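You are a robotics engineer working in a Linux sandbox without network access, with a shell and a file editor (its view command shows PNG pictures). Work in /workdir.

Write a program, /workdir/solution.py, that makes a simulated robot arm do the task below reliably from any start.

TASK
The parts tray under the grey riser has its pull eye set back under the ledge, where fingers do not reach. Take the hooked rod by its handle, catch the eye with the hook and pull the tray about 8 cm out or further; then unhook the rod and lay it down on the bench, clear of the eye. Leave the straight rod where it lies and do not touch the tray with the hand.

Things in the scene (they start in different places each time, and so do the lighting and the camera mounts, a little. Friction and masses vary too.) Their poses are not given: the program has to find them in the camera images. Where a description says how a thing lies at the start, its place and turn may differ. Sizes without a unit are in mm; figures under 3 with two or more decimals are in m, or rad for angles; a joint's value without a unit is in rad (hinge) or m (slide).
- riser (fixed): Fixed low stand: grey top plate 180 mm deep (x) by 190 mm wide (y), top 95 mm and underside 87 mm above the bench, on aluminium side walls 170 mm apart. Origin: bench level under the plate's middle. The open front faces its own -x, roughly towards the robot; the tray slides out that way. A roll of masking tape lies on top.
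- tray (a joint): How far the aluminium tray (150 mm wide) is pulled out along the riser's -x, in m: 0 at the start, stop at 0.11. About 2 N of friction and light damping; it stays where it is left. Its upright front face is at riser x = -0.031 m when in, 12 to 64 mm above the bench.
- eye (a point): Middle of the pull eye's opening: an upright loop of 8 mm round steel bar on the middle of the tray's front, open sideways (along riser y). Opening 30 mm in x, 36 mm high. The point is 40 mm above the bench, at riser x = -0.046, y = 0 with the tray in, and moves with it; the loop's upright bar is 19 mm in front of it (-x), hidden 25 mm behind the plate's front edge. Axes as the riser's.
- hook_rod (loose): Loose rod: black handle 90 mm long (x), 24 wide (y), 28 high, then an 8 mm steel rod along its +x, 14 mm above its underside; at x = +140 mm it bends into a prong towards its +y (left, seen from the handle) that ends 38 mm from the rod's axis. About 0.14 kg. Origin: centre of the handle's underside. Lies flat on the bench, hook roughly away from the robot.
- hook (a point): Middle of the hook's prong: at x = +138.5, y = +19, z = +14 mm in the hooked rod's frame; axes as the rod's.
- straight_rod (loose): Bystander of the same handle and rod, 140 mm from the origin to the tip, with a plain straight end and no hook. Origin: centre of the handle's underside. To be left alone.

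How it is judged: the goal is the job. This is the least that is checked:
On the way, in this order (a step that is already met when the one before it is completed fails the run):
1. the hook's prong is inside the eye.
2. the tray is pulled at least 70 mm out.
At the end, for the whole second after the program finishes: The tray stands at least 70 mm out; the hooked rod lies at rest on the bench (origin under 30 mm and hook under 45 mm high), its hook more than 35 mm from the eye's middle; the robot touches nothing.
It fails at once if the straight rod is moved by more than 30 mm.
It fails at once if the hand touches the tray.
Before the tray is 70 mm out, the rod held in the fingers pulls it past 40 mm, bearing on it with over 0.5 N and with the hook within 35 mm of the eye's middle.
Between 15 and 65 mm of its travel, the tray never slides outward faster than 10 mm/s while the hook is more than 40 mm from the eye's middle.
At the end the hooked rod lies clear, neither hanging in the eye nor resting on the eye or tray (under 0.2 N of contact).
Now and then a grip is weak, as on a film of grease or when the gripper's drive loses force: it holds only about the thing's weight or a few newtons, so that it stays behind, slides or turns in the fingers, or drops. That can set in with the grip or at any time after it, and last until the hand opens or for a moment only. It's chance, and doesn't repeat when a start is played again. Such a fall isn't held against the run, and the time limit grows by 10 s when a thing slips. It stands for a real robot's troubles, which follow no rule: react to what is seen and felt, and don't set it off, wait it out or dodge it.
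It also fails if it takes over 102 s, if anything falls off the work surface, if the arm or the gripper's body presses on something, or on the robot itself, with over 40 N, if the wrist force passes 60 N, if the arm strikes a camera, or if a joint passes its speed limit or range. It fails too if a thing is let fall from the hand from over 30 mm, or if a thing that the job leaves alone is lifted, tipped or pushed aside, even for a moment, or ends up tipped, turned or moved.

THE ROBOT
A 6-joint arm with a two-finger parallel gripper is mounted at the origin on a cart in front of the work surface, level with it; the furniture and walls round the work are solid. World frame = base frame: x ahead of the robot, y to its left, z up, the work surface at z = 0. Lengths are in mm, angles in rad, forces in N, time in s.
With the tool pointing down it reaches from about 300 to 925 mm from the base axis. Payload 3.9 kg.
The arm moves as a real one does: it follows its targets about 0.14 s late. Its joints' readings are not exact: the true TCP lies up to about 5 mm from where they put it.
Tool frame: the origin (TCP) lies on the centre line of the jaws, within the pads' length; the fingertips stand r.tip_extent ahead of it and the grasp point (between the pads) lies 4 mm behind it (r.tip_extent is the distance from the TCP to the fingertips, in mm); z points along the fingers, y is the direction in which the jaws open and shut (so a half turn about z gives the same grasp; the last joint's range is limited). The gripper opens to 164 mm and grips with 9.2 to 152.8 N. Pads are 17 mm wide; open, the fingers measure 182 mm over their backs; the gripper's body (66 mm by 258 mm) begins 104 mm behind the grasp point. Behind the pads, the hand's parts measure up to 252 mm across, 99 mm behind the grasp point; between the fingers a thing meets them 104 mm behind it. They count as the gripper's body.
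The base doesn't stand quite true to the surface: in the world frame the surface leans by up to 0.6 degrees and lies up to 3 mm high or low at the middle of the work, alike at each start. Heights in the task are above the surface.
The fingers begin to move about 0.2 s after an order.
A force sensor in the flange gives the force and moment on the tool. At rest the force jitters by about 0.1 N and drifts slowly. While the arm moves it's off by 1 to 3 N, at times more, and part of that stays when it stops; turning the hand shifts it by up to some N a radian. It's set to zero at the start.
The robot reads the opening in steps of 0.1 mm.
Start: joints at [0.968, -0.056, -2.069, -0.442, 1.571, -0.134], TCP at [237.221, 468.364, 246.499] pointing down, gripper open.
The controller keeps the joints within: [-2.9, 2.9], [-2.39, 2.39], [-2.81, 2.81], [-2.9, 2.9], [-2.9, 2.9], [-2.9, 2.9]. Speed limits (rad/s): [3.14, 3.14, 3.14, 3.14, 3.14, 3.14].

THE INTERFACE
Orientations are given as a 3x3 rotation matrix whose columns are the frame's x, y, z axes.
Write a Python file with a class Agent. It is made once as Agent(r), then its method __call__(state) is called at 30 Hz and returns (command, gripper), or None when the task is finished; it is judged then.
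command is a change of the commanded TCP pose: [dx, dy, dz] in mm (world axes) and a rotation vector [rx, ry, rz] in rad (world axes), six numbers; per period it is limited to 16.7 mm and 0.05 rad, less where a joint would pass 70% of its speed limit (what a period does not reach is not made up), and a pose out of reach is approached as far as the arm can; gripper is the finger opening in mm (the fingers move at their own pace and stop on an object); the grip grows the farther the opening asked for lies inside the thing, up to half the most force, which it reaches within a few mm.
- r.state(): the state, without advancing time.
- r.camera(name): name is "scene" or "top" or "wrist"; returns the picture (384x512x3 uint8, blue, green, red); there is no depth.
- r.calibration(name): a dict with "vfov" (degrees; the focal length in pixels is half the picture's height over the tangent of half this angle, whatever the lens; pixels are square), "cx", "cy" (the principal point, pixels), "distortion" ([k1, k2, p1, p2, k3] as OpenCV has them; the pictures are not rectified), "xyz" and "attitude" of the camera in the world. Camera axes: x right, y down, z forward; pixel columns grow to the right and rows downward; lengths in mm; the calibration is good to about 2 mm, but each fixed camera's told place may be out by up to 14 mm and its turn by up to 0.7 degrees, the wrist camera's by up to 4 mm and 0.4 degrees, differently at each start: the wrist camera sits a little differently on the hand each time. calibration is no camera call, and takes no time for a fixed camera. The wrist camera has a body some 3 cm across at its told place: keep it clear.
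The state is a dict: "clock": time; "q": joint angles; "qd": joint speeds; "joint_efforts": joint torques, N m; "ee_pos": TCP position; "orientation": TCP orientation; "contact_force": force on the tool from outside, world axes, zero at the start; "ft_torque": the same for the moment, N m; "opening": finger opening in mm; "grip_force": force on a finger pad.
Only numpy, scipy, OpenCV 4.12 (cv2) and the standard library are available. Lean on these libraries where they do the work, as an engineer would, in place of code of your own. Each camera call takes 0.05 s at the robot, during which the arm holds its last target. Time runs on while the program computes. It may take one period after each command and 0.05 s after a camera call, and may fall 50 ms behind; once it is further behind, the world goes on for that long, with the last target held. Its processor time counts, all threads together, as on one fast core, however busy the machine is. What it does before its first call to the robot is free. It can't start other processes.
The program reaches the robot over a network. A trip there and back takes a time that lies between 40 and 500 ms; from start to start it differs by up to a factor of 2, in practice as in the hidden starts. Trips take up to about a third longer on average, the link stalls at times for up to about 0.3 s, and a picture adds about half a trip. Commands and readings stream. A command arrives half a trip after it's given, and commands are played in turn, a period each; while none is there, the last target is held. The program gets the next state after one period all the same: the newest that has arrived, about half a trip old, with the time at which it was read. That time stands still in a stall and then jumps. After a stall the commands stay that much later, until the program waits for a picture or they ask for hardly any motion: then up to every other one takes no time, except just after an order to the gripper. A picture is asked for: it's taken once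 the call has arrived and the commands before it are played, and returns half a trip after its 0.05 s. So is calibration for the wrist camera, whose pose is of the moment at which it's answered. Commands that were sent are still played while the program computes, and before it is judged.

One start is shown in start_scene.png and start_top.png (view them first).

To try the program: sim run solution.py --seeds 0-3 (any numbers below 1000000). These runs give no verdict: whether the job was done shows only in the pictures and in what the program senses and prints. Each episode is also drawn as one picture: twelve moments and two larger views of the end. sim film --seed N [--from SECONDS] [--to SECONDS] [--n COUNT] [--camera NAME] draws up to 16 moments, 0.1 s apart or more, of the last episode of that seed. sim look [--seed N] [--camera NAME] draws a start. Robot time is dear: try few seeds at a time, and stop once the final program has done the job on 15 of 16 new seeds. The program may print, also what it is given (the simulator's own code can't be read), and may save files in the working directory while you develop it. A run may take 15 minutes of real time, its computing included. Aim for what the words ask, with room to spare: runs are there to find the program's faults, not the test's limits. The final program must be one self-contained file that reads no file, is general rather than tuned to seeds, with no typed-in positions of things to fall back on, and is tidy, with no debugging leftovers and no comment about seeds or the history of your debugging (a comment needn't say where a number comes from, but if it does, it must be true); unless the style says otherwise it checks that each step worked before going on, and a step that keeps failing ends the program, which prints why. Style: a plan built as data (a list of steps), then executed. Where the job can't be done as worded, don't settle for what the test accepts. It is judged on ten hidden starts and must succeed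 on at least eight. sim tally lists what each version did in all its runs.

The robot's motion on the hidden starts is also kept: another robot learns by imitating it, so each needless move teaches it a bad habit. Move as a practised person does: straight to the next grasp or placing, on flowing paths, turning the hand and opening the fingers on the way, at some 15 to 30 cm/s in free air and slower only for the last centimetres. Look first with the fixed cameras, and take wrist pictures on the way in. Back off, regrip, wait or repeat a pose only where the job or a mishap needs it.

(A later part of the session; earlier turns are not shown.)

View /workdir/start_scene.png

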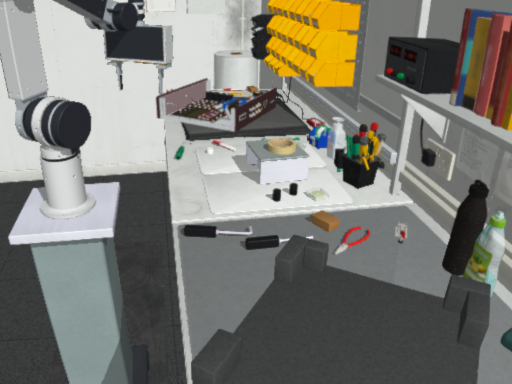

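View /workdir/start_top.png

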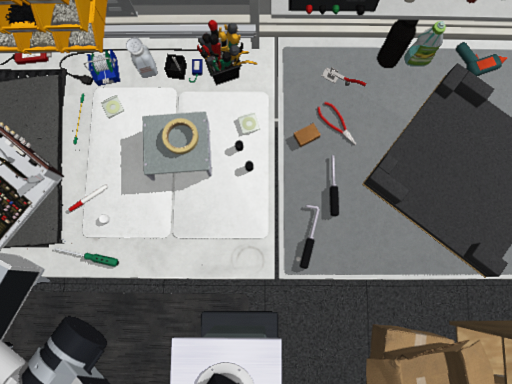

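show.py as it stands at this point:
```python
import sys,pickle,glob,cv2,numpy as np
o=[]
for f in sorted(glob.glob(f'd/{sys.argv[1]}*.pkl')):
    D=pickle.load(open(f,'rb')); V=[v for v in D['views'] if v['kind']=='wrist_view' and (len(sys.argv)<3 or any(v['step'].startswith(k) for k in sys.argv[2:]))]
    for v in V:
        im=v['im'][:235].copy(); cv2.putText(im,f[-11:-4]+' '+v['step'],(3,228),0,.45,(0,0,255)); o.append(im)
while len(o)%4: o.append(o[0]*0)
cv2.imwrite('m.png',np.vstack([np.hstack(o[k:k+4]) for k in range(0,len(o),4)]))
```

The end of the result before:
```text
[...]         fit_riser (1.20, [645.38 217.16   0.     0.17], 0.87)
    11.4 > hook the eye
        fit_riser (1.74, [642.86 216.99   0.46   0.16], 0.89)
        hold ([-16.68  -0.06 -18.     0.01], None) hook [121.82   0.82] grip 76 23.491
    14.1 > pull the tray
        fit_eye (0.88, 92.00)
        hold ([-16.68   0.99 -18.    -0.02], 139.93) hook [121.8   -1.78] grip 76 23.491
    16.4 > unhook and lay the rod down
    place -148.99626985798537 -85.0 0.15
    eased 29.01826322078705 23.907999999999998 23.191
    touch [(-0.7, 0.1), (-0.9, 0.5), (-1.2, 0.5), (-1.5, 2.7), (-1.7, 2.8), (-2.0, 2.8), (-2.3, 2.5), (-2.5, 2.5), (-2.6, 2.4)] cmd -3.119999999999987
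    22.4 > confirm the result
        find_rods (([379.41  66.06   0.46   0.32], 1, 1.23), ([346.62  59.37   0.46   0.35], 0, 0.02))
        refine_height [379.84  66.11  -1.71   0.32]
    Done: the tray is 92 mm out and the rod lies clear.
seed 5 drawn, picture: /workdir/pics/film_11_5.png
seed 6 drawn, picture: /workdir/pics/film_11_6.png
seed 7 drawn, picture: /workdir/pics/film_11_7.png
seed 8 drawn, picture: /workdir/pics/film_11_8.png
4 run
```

```bash
cd /workdir; python3 show.py b; cat > lg.py <<'E'
import sys,pickle,glob,numpy as np
np.set_printoptions(precision=1,suppress=True,linewidth=200)
D=pickle.load(open(glob.glob(f'd/*{sys.argv[1]}*.pkl')[0],'rb'))
for n,st,t,o in D['log'][::int(sys.argv[4]) if len(sys.argv)>4 else 3]:
    if float(sys.argv[2])<st['clock']<float(sys.argv[3]): print(n[:8],f"{st['clock']:.2f}",st['ee_pos'],t[:3],st['contact_force'],round(st['opening'],1),round(o,1),round(st['grip_force']),st['q'][:3].round(2).tolist())
E
ls d
```

View /workdir/m.png

```text
a1799213629.046.pkl
a1799213629.734.pkl
b1799213881.493.pkl
b1799213882.895.pkl
b1799213884.315.pkl
b1799213888.816.pkl
p1799212905.584.pkl
p1799212905.826.pkl
q1799213151.835.pkl
q1799213152.725.pkl
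```

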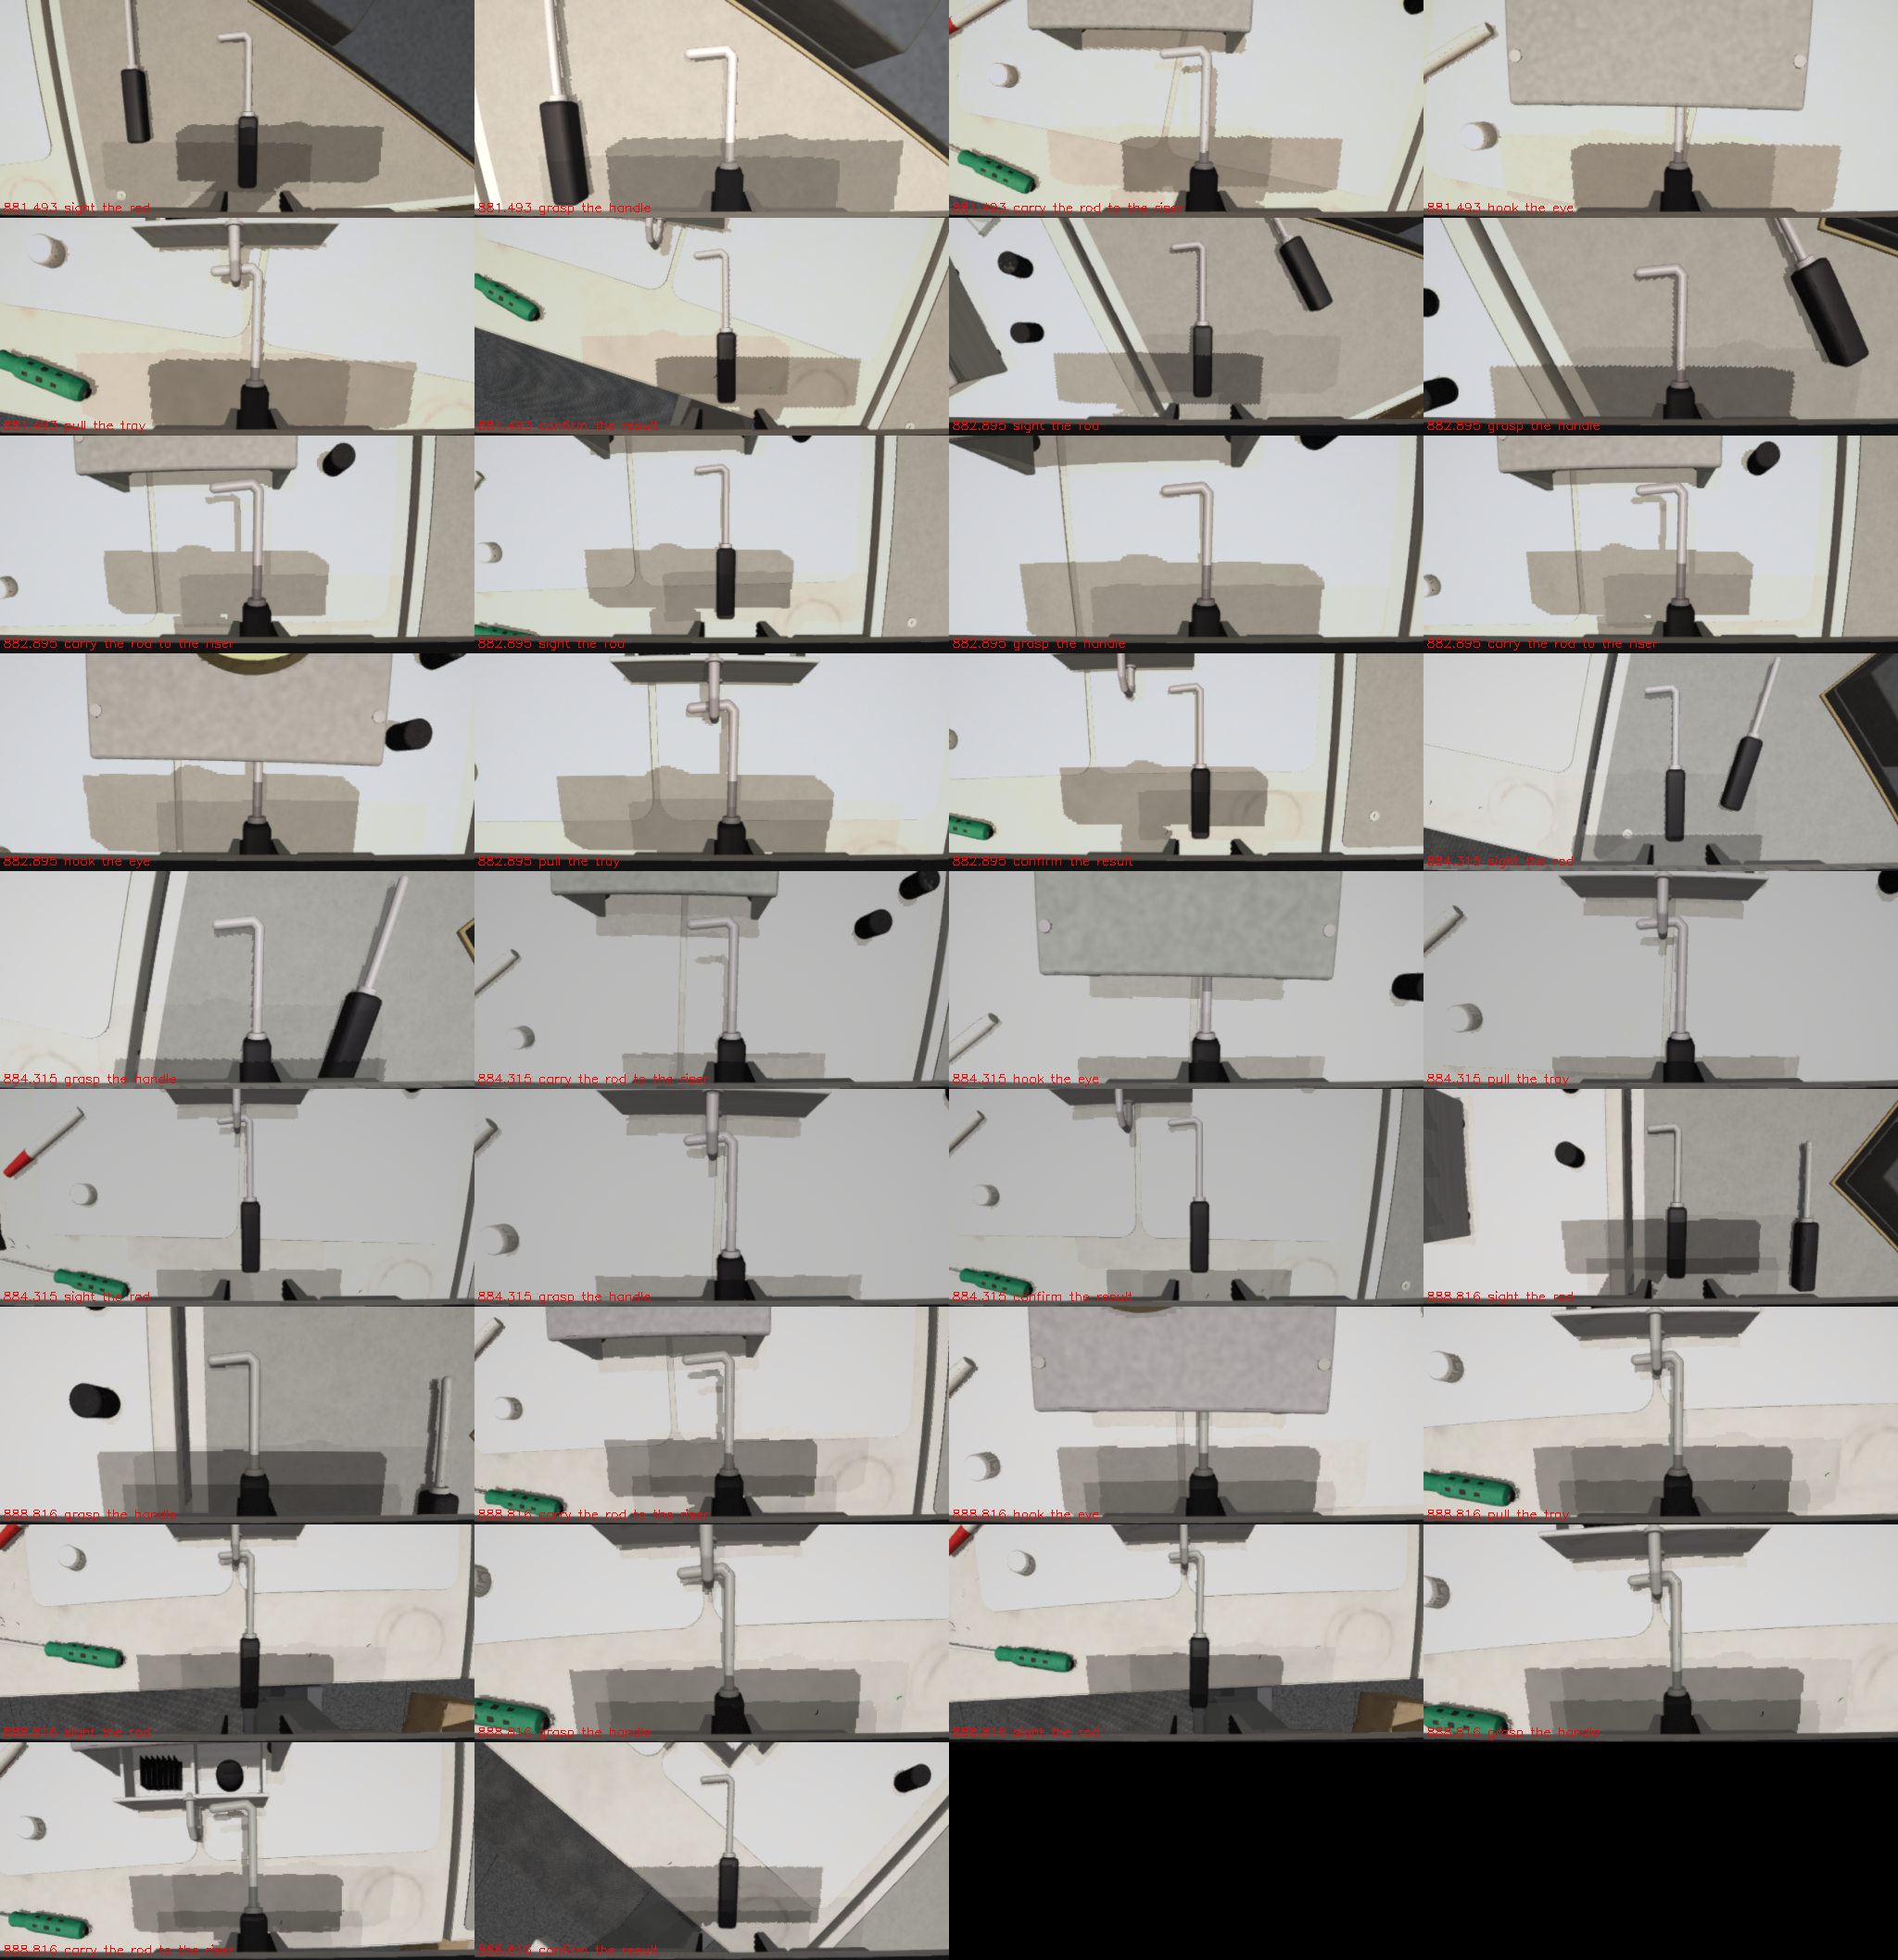

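```bash
cd /workdir; python3 lg.py 888.816 15 27 4; python3 lg.py 884.315 14 16 3
```

```text
let go o 15.35 [357.5 157.2  44.5] [357.2 156.8  41.6] [ 2.2 -1.6 -1.7] 23.6 23.3 76 [0.23, 0.2, -2.72]
let go o 15.48 [357.5 157.2  44.5] [357.2 156.8  32.3] [ 2.2 -1.6 -1.5] 23.6 23.3 76 [0.23, 0.2, -2.72]
let go o 15.58 [357.5 157.2  44.5] [357.2 156.8  22.2] [ 1.9 -1.3 -1.7] 23.6 23.3 76 [0.23, 0.2, -2.72]
let go o 15.73 [357.5 157.2  44.5] [357.2 156.8  19.1] [ 1.1 -2.3 -1.5] 23.6 23.3 76 [0.23, 0.2, -2.72]
let go o 15.86 [357.6 157.3  42. ] [357.2 156.8  19. ] [ 0.  -1.4 -0. ] 23.9 46.0 30 [0.23, 0.21, -2.72]
let go o 15.98 [357.6 157.3  35. ] [357.2 156.8  19. ] [-0.4 -1.9 -0.3] 23.9 46.0 24 [0.23, 0.25, -2.73]
let go o 16.11 [358.1 157.4  27.3] [357.2 156.8  19. ] [ 1.1 -1.2  1.1] 23.9 46.0 23 [0.23, 0.3, -2.74]
sight th 16.27 [357.9 157.3  20.9] [357.2 156.8  21.1] [ 2.  -1.4  0.4] 23.9 46.0 23 [0.23, 0.34, -2.74]
sight th 16.40 [357.8 157.3  19.9] [357.1 156.8  34.2] [ 1.6 -2.   1.5] 23.9 46.0 23 [0.23, 0.34, -2.74]
sight th 16.54 [357.2 157.2  19.5] [352.5 157.   58.4] [-0.3 -1.7  0. ] 33.1 46.0 0 [0.23, 0.34, -2.75]
sight th 16.67 [357.1 157.2  19.4] [338.3 157.7  88.9] [-0.2 -1.9 -0. ] 44.8 46.0 0 [0.23, 0.34, -2.75]
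sight th 16.82 [356.1 156.9  20.7] [321.8 158.5 118.6] [ 0.  -1.8 -1.2] 46.0 46.0 0 [0.23, 0.33, -2.74]
sight th 16.93 [355.7 156.8  29.3] [313.5 158.9 133.4] [-0.1 -1.6 -1.9] 46.0 46.0 0 [0.23, 0.28, -2.74]
sight th 17.07 [352.7 157.   51.4] [312.6 159.  135. ] [ 2.1 -1.4 -1.7] 46.0 46.0 0 [0.24, 0.15, -2.72]
sight th 17.22 [340.8 157.8  82. ] [312.6 159.  135. ] [ 1.5 -2.9  0.7] 46.0 46.0 0 [0.25, -0.04, -2.7]
grasp th 17.93 [312.6 159.2 135. ] [312.8 159.  134.7] [-0.1 -1.6 -0.4] 46.0 46.0 0 [0.27, -0.34, -2.65]
grasp th 18.08 [312.7 159.3 135.3] [315.8 158.9 128.9] [-0.3 -1.8 -0.2] 46.0 46.0 0 [0.27, -0.34, -2.65]
grasp th 18.21 [312.8 159.3 135.4] [324.4 158.7 112.3] [-0.4 -1.9 -0.2] 46.0 46.0 0 [0.27, -0.34, -2.65]
grasp th 18.36 [312.8 159.3 135.4] [334.8 158.5  92.3] [-0.3 -2.1 -0.2] 46.0 46.0 0 [0.27, -0.34, -2.65]
grasp th 18.49 [313.5 159.5 135.3] [345.3 158.3  72.2] [-0.9 -1.7  0.3] 46.0 46.0 0 [0.27, -0.34, -2.65]
grasp th 18.62 [317.4 160.  129.9] [354.3 158.1  53. ] [-0.5 -1.8  0.6] 46.0 46.0 0 [0.27, -0.31, -2.66]
grasp th 18.72 [322.5 160.  120.4] [358.1 158.1  37.2] [-1.2 -1.7  1. ] 46.0 46.0 0 [0.26, -0.25, -2.67]
grasp th 18.85 [332.  159.8 101.9] [358.3 158.   23.9] [ 1.3 -1.9  1.7] 46.0 46.0 0 [0.26, -0.15, -2.69]
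grasp th 19.02 [344.5 159.6  77.8] [358.3 158.   14.4] [ 0.8 -1.3 -0.9] 46.0 46.0 0 [0.25, -0.0, -2.71]
grasp th 19.16 [354.  159.4  57.4] [358.3 158.   12.1] [ 1.7 -2.8 -0.2] 46.0 46.0 0 [0.24, 0.12, -2.71]
grasp th 19.27 [358.1 159.2  43. ] [358.3 158.   12. ] [-0.2 -3.   0.2] 46.0 14.0 0 [0.24, 0.21, -2.72]
grasp th 19.41 [359.4 159.2  29.4] [358.3 158.   12. ] [-0.5 -2.9 -0.3] 46.0 14.0 0 [0.24, 0.29, -2.73]
grasp th 19.56 [359.4 159.1  17.6] [358.3 158.   12. ] [-0.4 -1.5 -0.4] 46.0 14.0 0 [0.24, 0.36, -2.74]
let go o 19.68 [359.1 159.   13.7] [358.3 158.   12.1] [-0.4 -1.7 -0.4] 46.0 23.6 0 [0.24, 0.38, -2.74]
let go o 20.42 [358.7 158.4  12.6] [358.3 158.   14. ] [ 0.1 -1.2  0.4] 24.0 23.6 4 [0.24, 0.39, -2.75]
let go o 20.55 [358.6 158.3  12.6] [358.3 158.   17.8] [ 0.1 -1.4  0.3] 24.0 23.6 4 [0.24, 0.39, -2.75]
let go o 20.68 [358.6 158.3  12.6] [358.3 158.   19. ] [-0.  -1.3  0.7] 24.0 23.6 4 [0.24, 0.39, -2.75]
let go o 20.82 [358.5 158.3  12.7] [358.3 158.   19. ] [ 0.4 -1.3 -0. ] 24.0 46.0 4 [0.24, 0.39, -2.75]
let go o 20.94 [357.5 158.1  14.3] [358.3 158.   19. ] [ 1.7 -2.2 -2.3] 23.9 46.0 15 [0.24, 0.37, -2.74]
sight th 21.07 [357.7 158.1  17.3] [358.3 158.   19. ] [ 0.2 -2.4 -1.7] 23.9 46.0 14 [0.24, 0.35, -2.74]
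sight th 21.19 [358.1 158.2  19. ] [358.3 158.   23.1] [-0.4 -2.1 -1.1] 23.9 46.0 14 [0.24, 0.35, -2.74]
sight th 21.35 [358.4 158.3  19.4] [357.8 158.1  39.4] [-0.5 -1.8 -0.1] 25.0 46.0 0 [0.24, 0.34, -2.74]
sight th 21.48 [358.6 158.3  19.5] [351.1 158.4  65.7] [-0.3 -1.8  0. ] 41.0 46.0 0 [0.24, 0.34, -2.74]
sight th 21.61 [358.5 158.3  19.7] [335.6 159.2  97.3] [-0.  -2.1 -0.8] 45.6 46.0 0 [0.24, 0.34, -2.74]
sight th 21.74 [358.3 158.2  23.8] [321.  160.  124.5] [-0.  -2.4 -2. ] 46.0 46.0 0 [0.24, 0.32, -2.74]
sight th 21.88 [357.6 158.1  39.2] [315.6 160.3 134.5] [ 1.  -2.6 -1.2] 46.0 46.0 0 [0.24, 0.23, -2.72]
sight th 22.01 [352.3 158.3  62.5] [315.4 160.3 135. ] [ 0.3 -1.2 -0.4] 46.0 46.0 0 [0.24, 0.09, -2.71]
sight th 22.13 [340.  159.1  91. ] [315.4 160.3 135. ] [-0.  -2.4 -0.5] 46.0 46.0 0 [0.25, -0.08, -2.69]
grasp th 22.88 [315.6 160.5 135.3] [315.9 160.3 134.2] [ 0.1 -1.7 -0.1] 46.0 46.0 0 [0.27, -0.33, -2.65]
grasp th 22.99 [315.6 160.6 135.4] [321.1 160.1 126.1] [-0.  -1.9 -0.1] 46.0 46.0 0 [0.27, -0.33, -2.65]
grasp th 23.15 [315.6 160.6 135.4] [332.2 159.7 108.7] [ 0.1 -1.8 -0.2] 46.0 46.0 0 [0.27, -0.33, -2.65]
grasp th 23.26 [315.6 160.6 135.5] [344.4 159.3  89.7] [-0.1 -2.  -0.1] 46.0 46.0 0 [0.27, -0.33, -2.65]
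grasp th 23.41 [316.8 160.9 135.1] [356.1 158.9  70.8] [-0.3 -2.   0.3] 46.0 46.0 0 [0.27, -0.32, -2.65]
grasp th 23.54 [321.5 161.3 129. ] [363.2 158.7  54.1] [-1.7 -1.6  1.9] 46.0 46.0 0 [0.27, -0.29, -2.65]
grasp th 23.68 [332.1 161.  112.7] [364.5 158.6  40.2] [-0.6 -2.6  0.9] 46.0 46.0 0 [0.26, -0.19, -2.67]
grasp th 23.80 [342.4 160.7  96.4] [364.5 158.6  28.6] [-0.5 -1.9 -0.8] 46.0 46.0 0 [0.25, -0.1, -2.68]
grasp th 23.93 [353.4 160.3  78.7] [364.5 158.6  23.7] [-0.3 -2.2 -0.5] 46.0 46.0 0 [0.24, 0.01, -2.68]
grasp th 24.08 [363.  159.9  58.1] [364.5 158.6  23.3] [ 1.2 -2.8 -0.5] 46.0 14.0 0 [0.24, 0.13, -2.69]
grasp th 24.21 [365.2 159.8  44.4] [364.5 158.6  23.3] [ 0.3 -2.4  0.7] 46.0 14.0 0 [0.24, 0.21, -2.7]
grasp th 24.33 [365.5 159.7  32.9] [364.5 158.6  23.3] [-0.4 -2.3  0.2] 46.0 14.0 0 [0.23, 0.27, -2.71]
grasp th 24.48 [365.3 159.6  25.6] [364.5 158.6  23.3] [-0.6 -2.2 -0.3] 46.0 14.0 0 [0.23, 0.31, -2.72]
carry th 25.23 [364.9 159.1  23.9] [364.5 158.6  24.2] [-0.2 -1.2  2.4] 23.4 14.0 76 [0.23, 0.32, -2.72]
carry th 25.37 [364.9 159.1  23.9] [364.5 158.6  33.9] [-0.3 -1.1  3. ] 23.4 14.0 76 [0.23, 0.32, -2.72]
carry th 25.48 [364.9 159.1  23.9] [364.6 158.1  54.4] [-0.1 -1.   3. ] 23.4 14.0 76 [0.23, 0.32, -2.72]
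carry th 25.62 [364.9 159.1  23.9] [366.3 148.8  77.2] [-0.2 -1.1  3.3] 23.4 14.0 76 [0.23, 0.32, -2.72]
carry th 25.76 [363.9 158.8  24.6] [370.3 127.5  97.8] [ 0.6 -2.  -1.3] 23.4 14.0 76 [0.23, 0.31, -2.72]
carry th 25.90 [362.8 158.5  33.3] [372.5 115.8 107.2] [-0.4 -1.6 -3.7] 23.4 14.0 76 [0.23, 0.26, -2.71]
carry th 26.03 [363.4 157.5  52. ] [372.7 114.7 108. ] [ 1.8  0.  -4.4] 23.4 14.0 76 [0.23, 0.16, -2.69]
carry th 26.17 [364.3 149.1  72.8] [372.7 114.7 108. ] [ 1.3  0.7 -9.2] 23.4 14.0 76 [0.21, 0.05, -2.67]
unhook a 26.97 [372.7 115.1 108.3] [372.8 114.3 107.7] [-0.1 -2.  -2. ] 23.4 23.1 76 [0.12, -0.11, -2.63]
let go o 14.21 [460.3 157.3  47. ] [460.  157.   45.9] [ 3.9 -1.6 -1.2] 23.5 23.2 76 [0.18, 0.31, -2.46]
let go o 14.32 [460.3 157.3  47. ] [460.  157.   42.4] [ 3.8 -1.4 -1.3] 23.5 23.2 76 [0.18, 0.31, -2.46]
let go o 14.42 [460.3 157.3  47. ] [460.  157.   34.7] [ 3.9 -1.6 -1.4] 23.5 23.2 76 [0.18, 0.31, -2.46]
let go o 14.53 [460.3 157.3  47. ] [460.  157.   26.6] [ 3.5 -1.7 -1.2] 23.5 23.2 76 [0.18, 0.31, -2.46]
let go o 14.62 [460.4 157.3  46.4] [460.  157.   22.4] [ 2.1 -2.2 -0.7] 23.5 23.2 76 [0.18, 0.32, -2.46]
let go o 14.72 [460.4 157.4  42.6] [460.  157.   21.5] [ 1.9 -2.3  0.3] 23.8 23.2 28 [0.18, 0.33, -2.46]
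let go o 14.83 [460.6 157.4  35.2] [460.  157.   21.5] [ 3.  -2.8  0.7] 23.8 46.0 26 [0.18, 0.36, -2.47]
let go o 14.91 [460.8 157.4  30. ] [460.  157.   21.5] [ 3.2 -2.   0.4] 23.8 46.0 27 [0.18, 0.38, -2.47]
let go o 15.01 [460.5 157.4  24.7] [460.  157.   21.5] [ 3.7 -2.3  0.3] 23.8 46.0 27 [0.18, 0.39, -2.47]
sight th 15.12 [461.1 157.5  23.1] [460.  157.   21.5] [ 2.4 -2.4 10.1] 23.8 46.0 27 [0.18, 0.4, -2.47]
sight th 15.21 [461.2 157.5  22.9] [460.  157.   23.6] [ 1.5 -3.  11.5] 23.8 46.0 27 [0.18, 0.4, -2.47]
sight th 15.33 [460.3 157.3  22.1] [459.9 157.   32.1] [ 1.4 -2.7  0.1] 32.0 46.0 0 [0.18, 0.4, -2.48]
sight th 15.43 [460.1 157.3  21.9] [458.2 156.9  48.1] [ 2.  -2.2  0.4] 43.0 46.0 0 [0.18, 0.4, -2.48]
sight th 15.53 [459.7 157.2  21.7] [451.5 156.6  69. ] [ 1.7 -2.4 -0.3] 45.7 46.0 0 [0.18, 0.4, -2.48]
sight th 15.62 [458.7 157.   23.5] [439.8 156.2  92.8] [ 1.4 -2.2 -1.5] 46.0 46.0 0 [0.18, 0.39, -2.48]
sight th 15.73 [458.3 157.   32.6] [427.5 155.8 116. ] [ 2.1 -1.7 -1.3] 46.0 46.0 0 [0.18, 0.36, -2.47]
sight th 15.82 [456.9 156.9  45. ] [419.1 155.5 131.7] [ 3.  -2.7 -1.3] 46.0 46.0 0 [0.18, 0.31, -2.47]
sight th 15.93 [450.6 156.7  66.6] [416.2 155.4 137.1] [ 1.4 -2.7 -2.1] 46.0 46.0 0 [0.19, 0.23, -2.46]
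```

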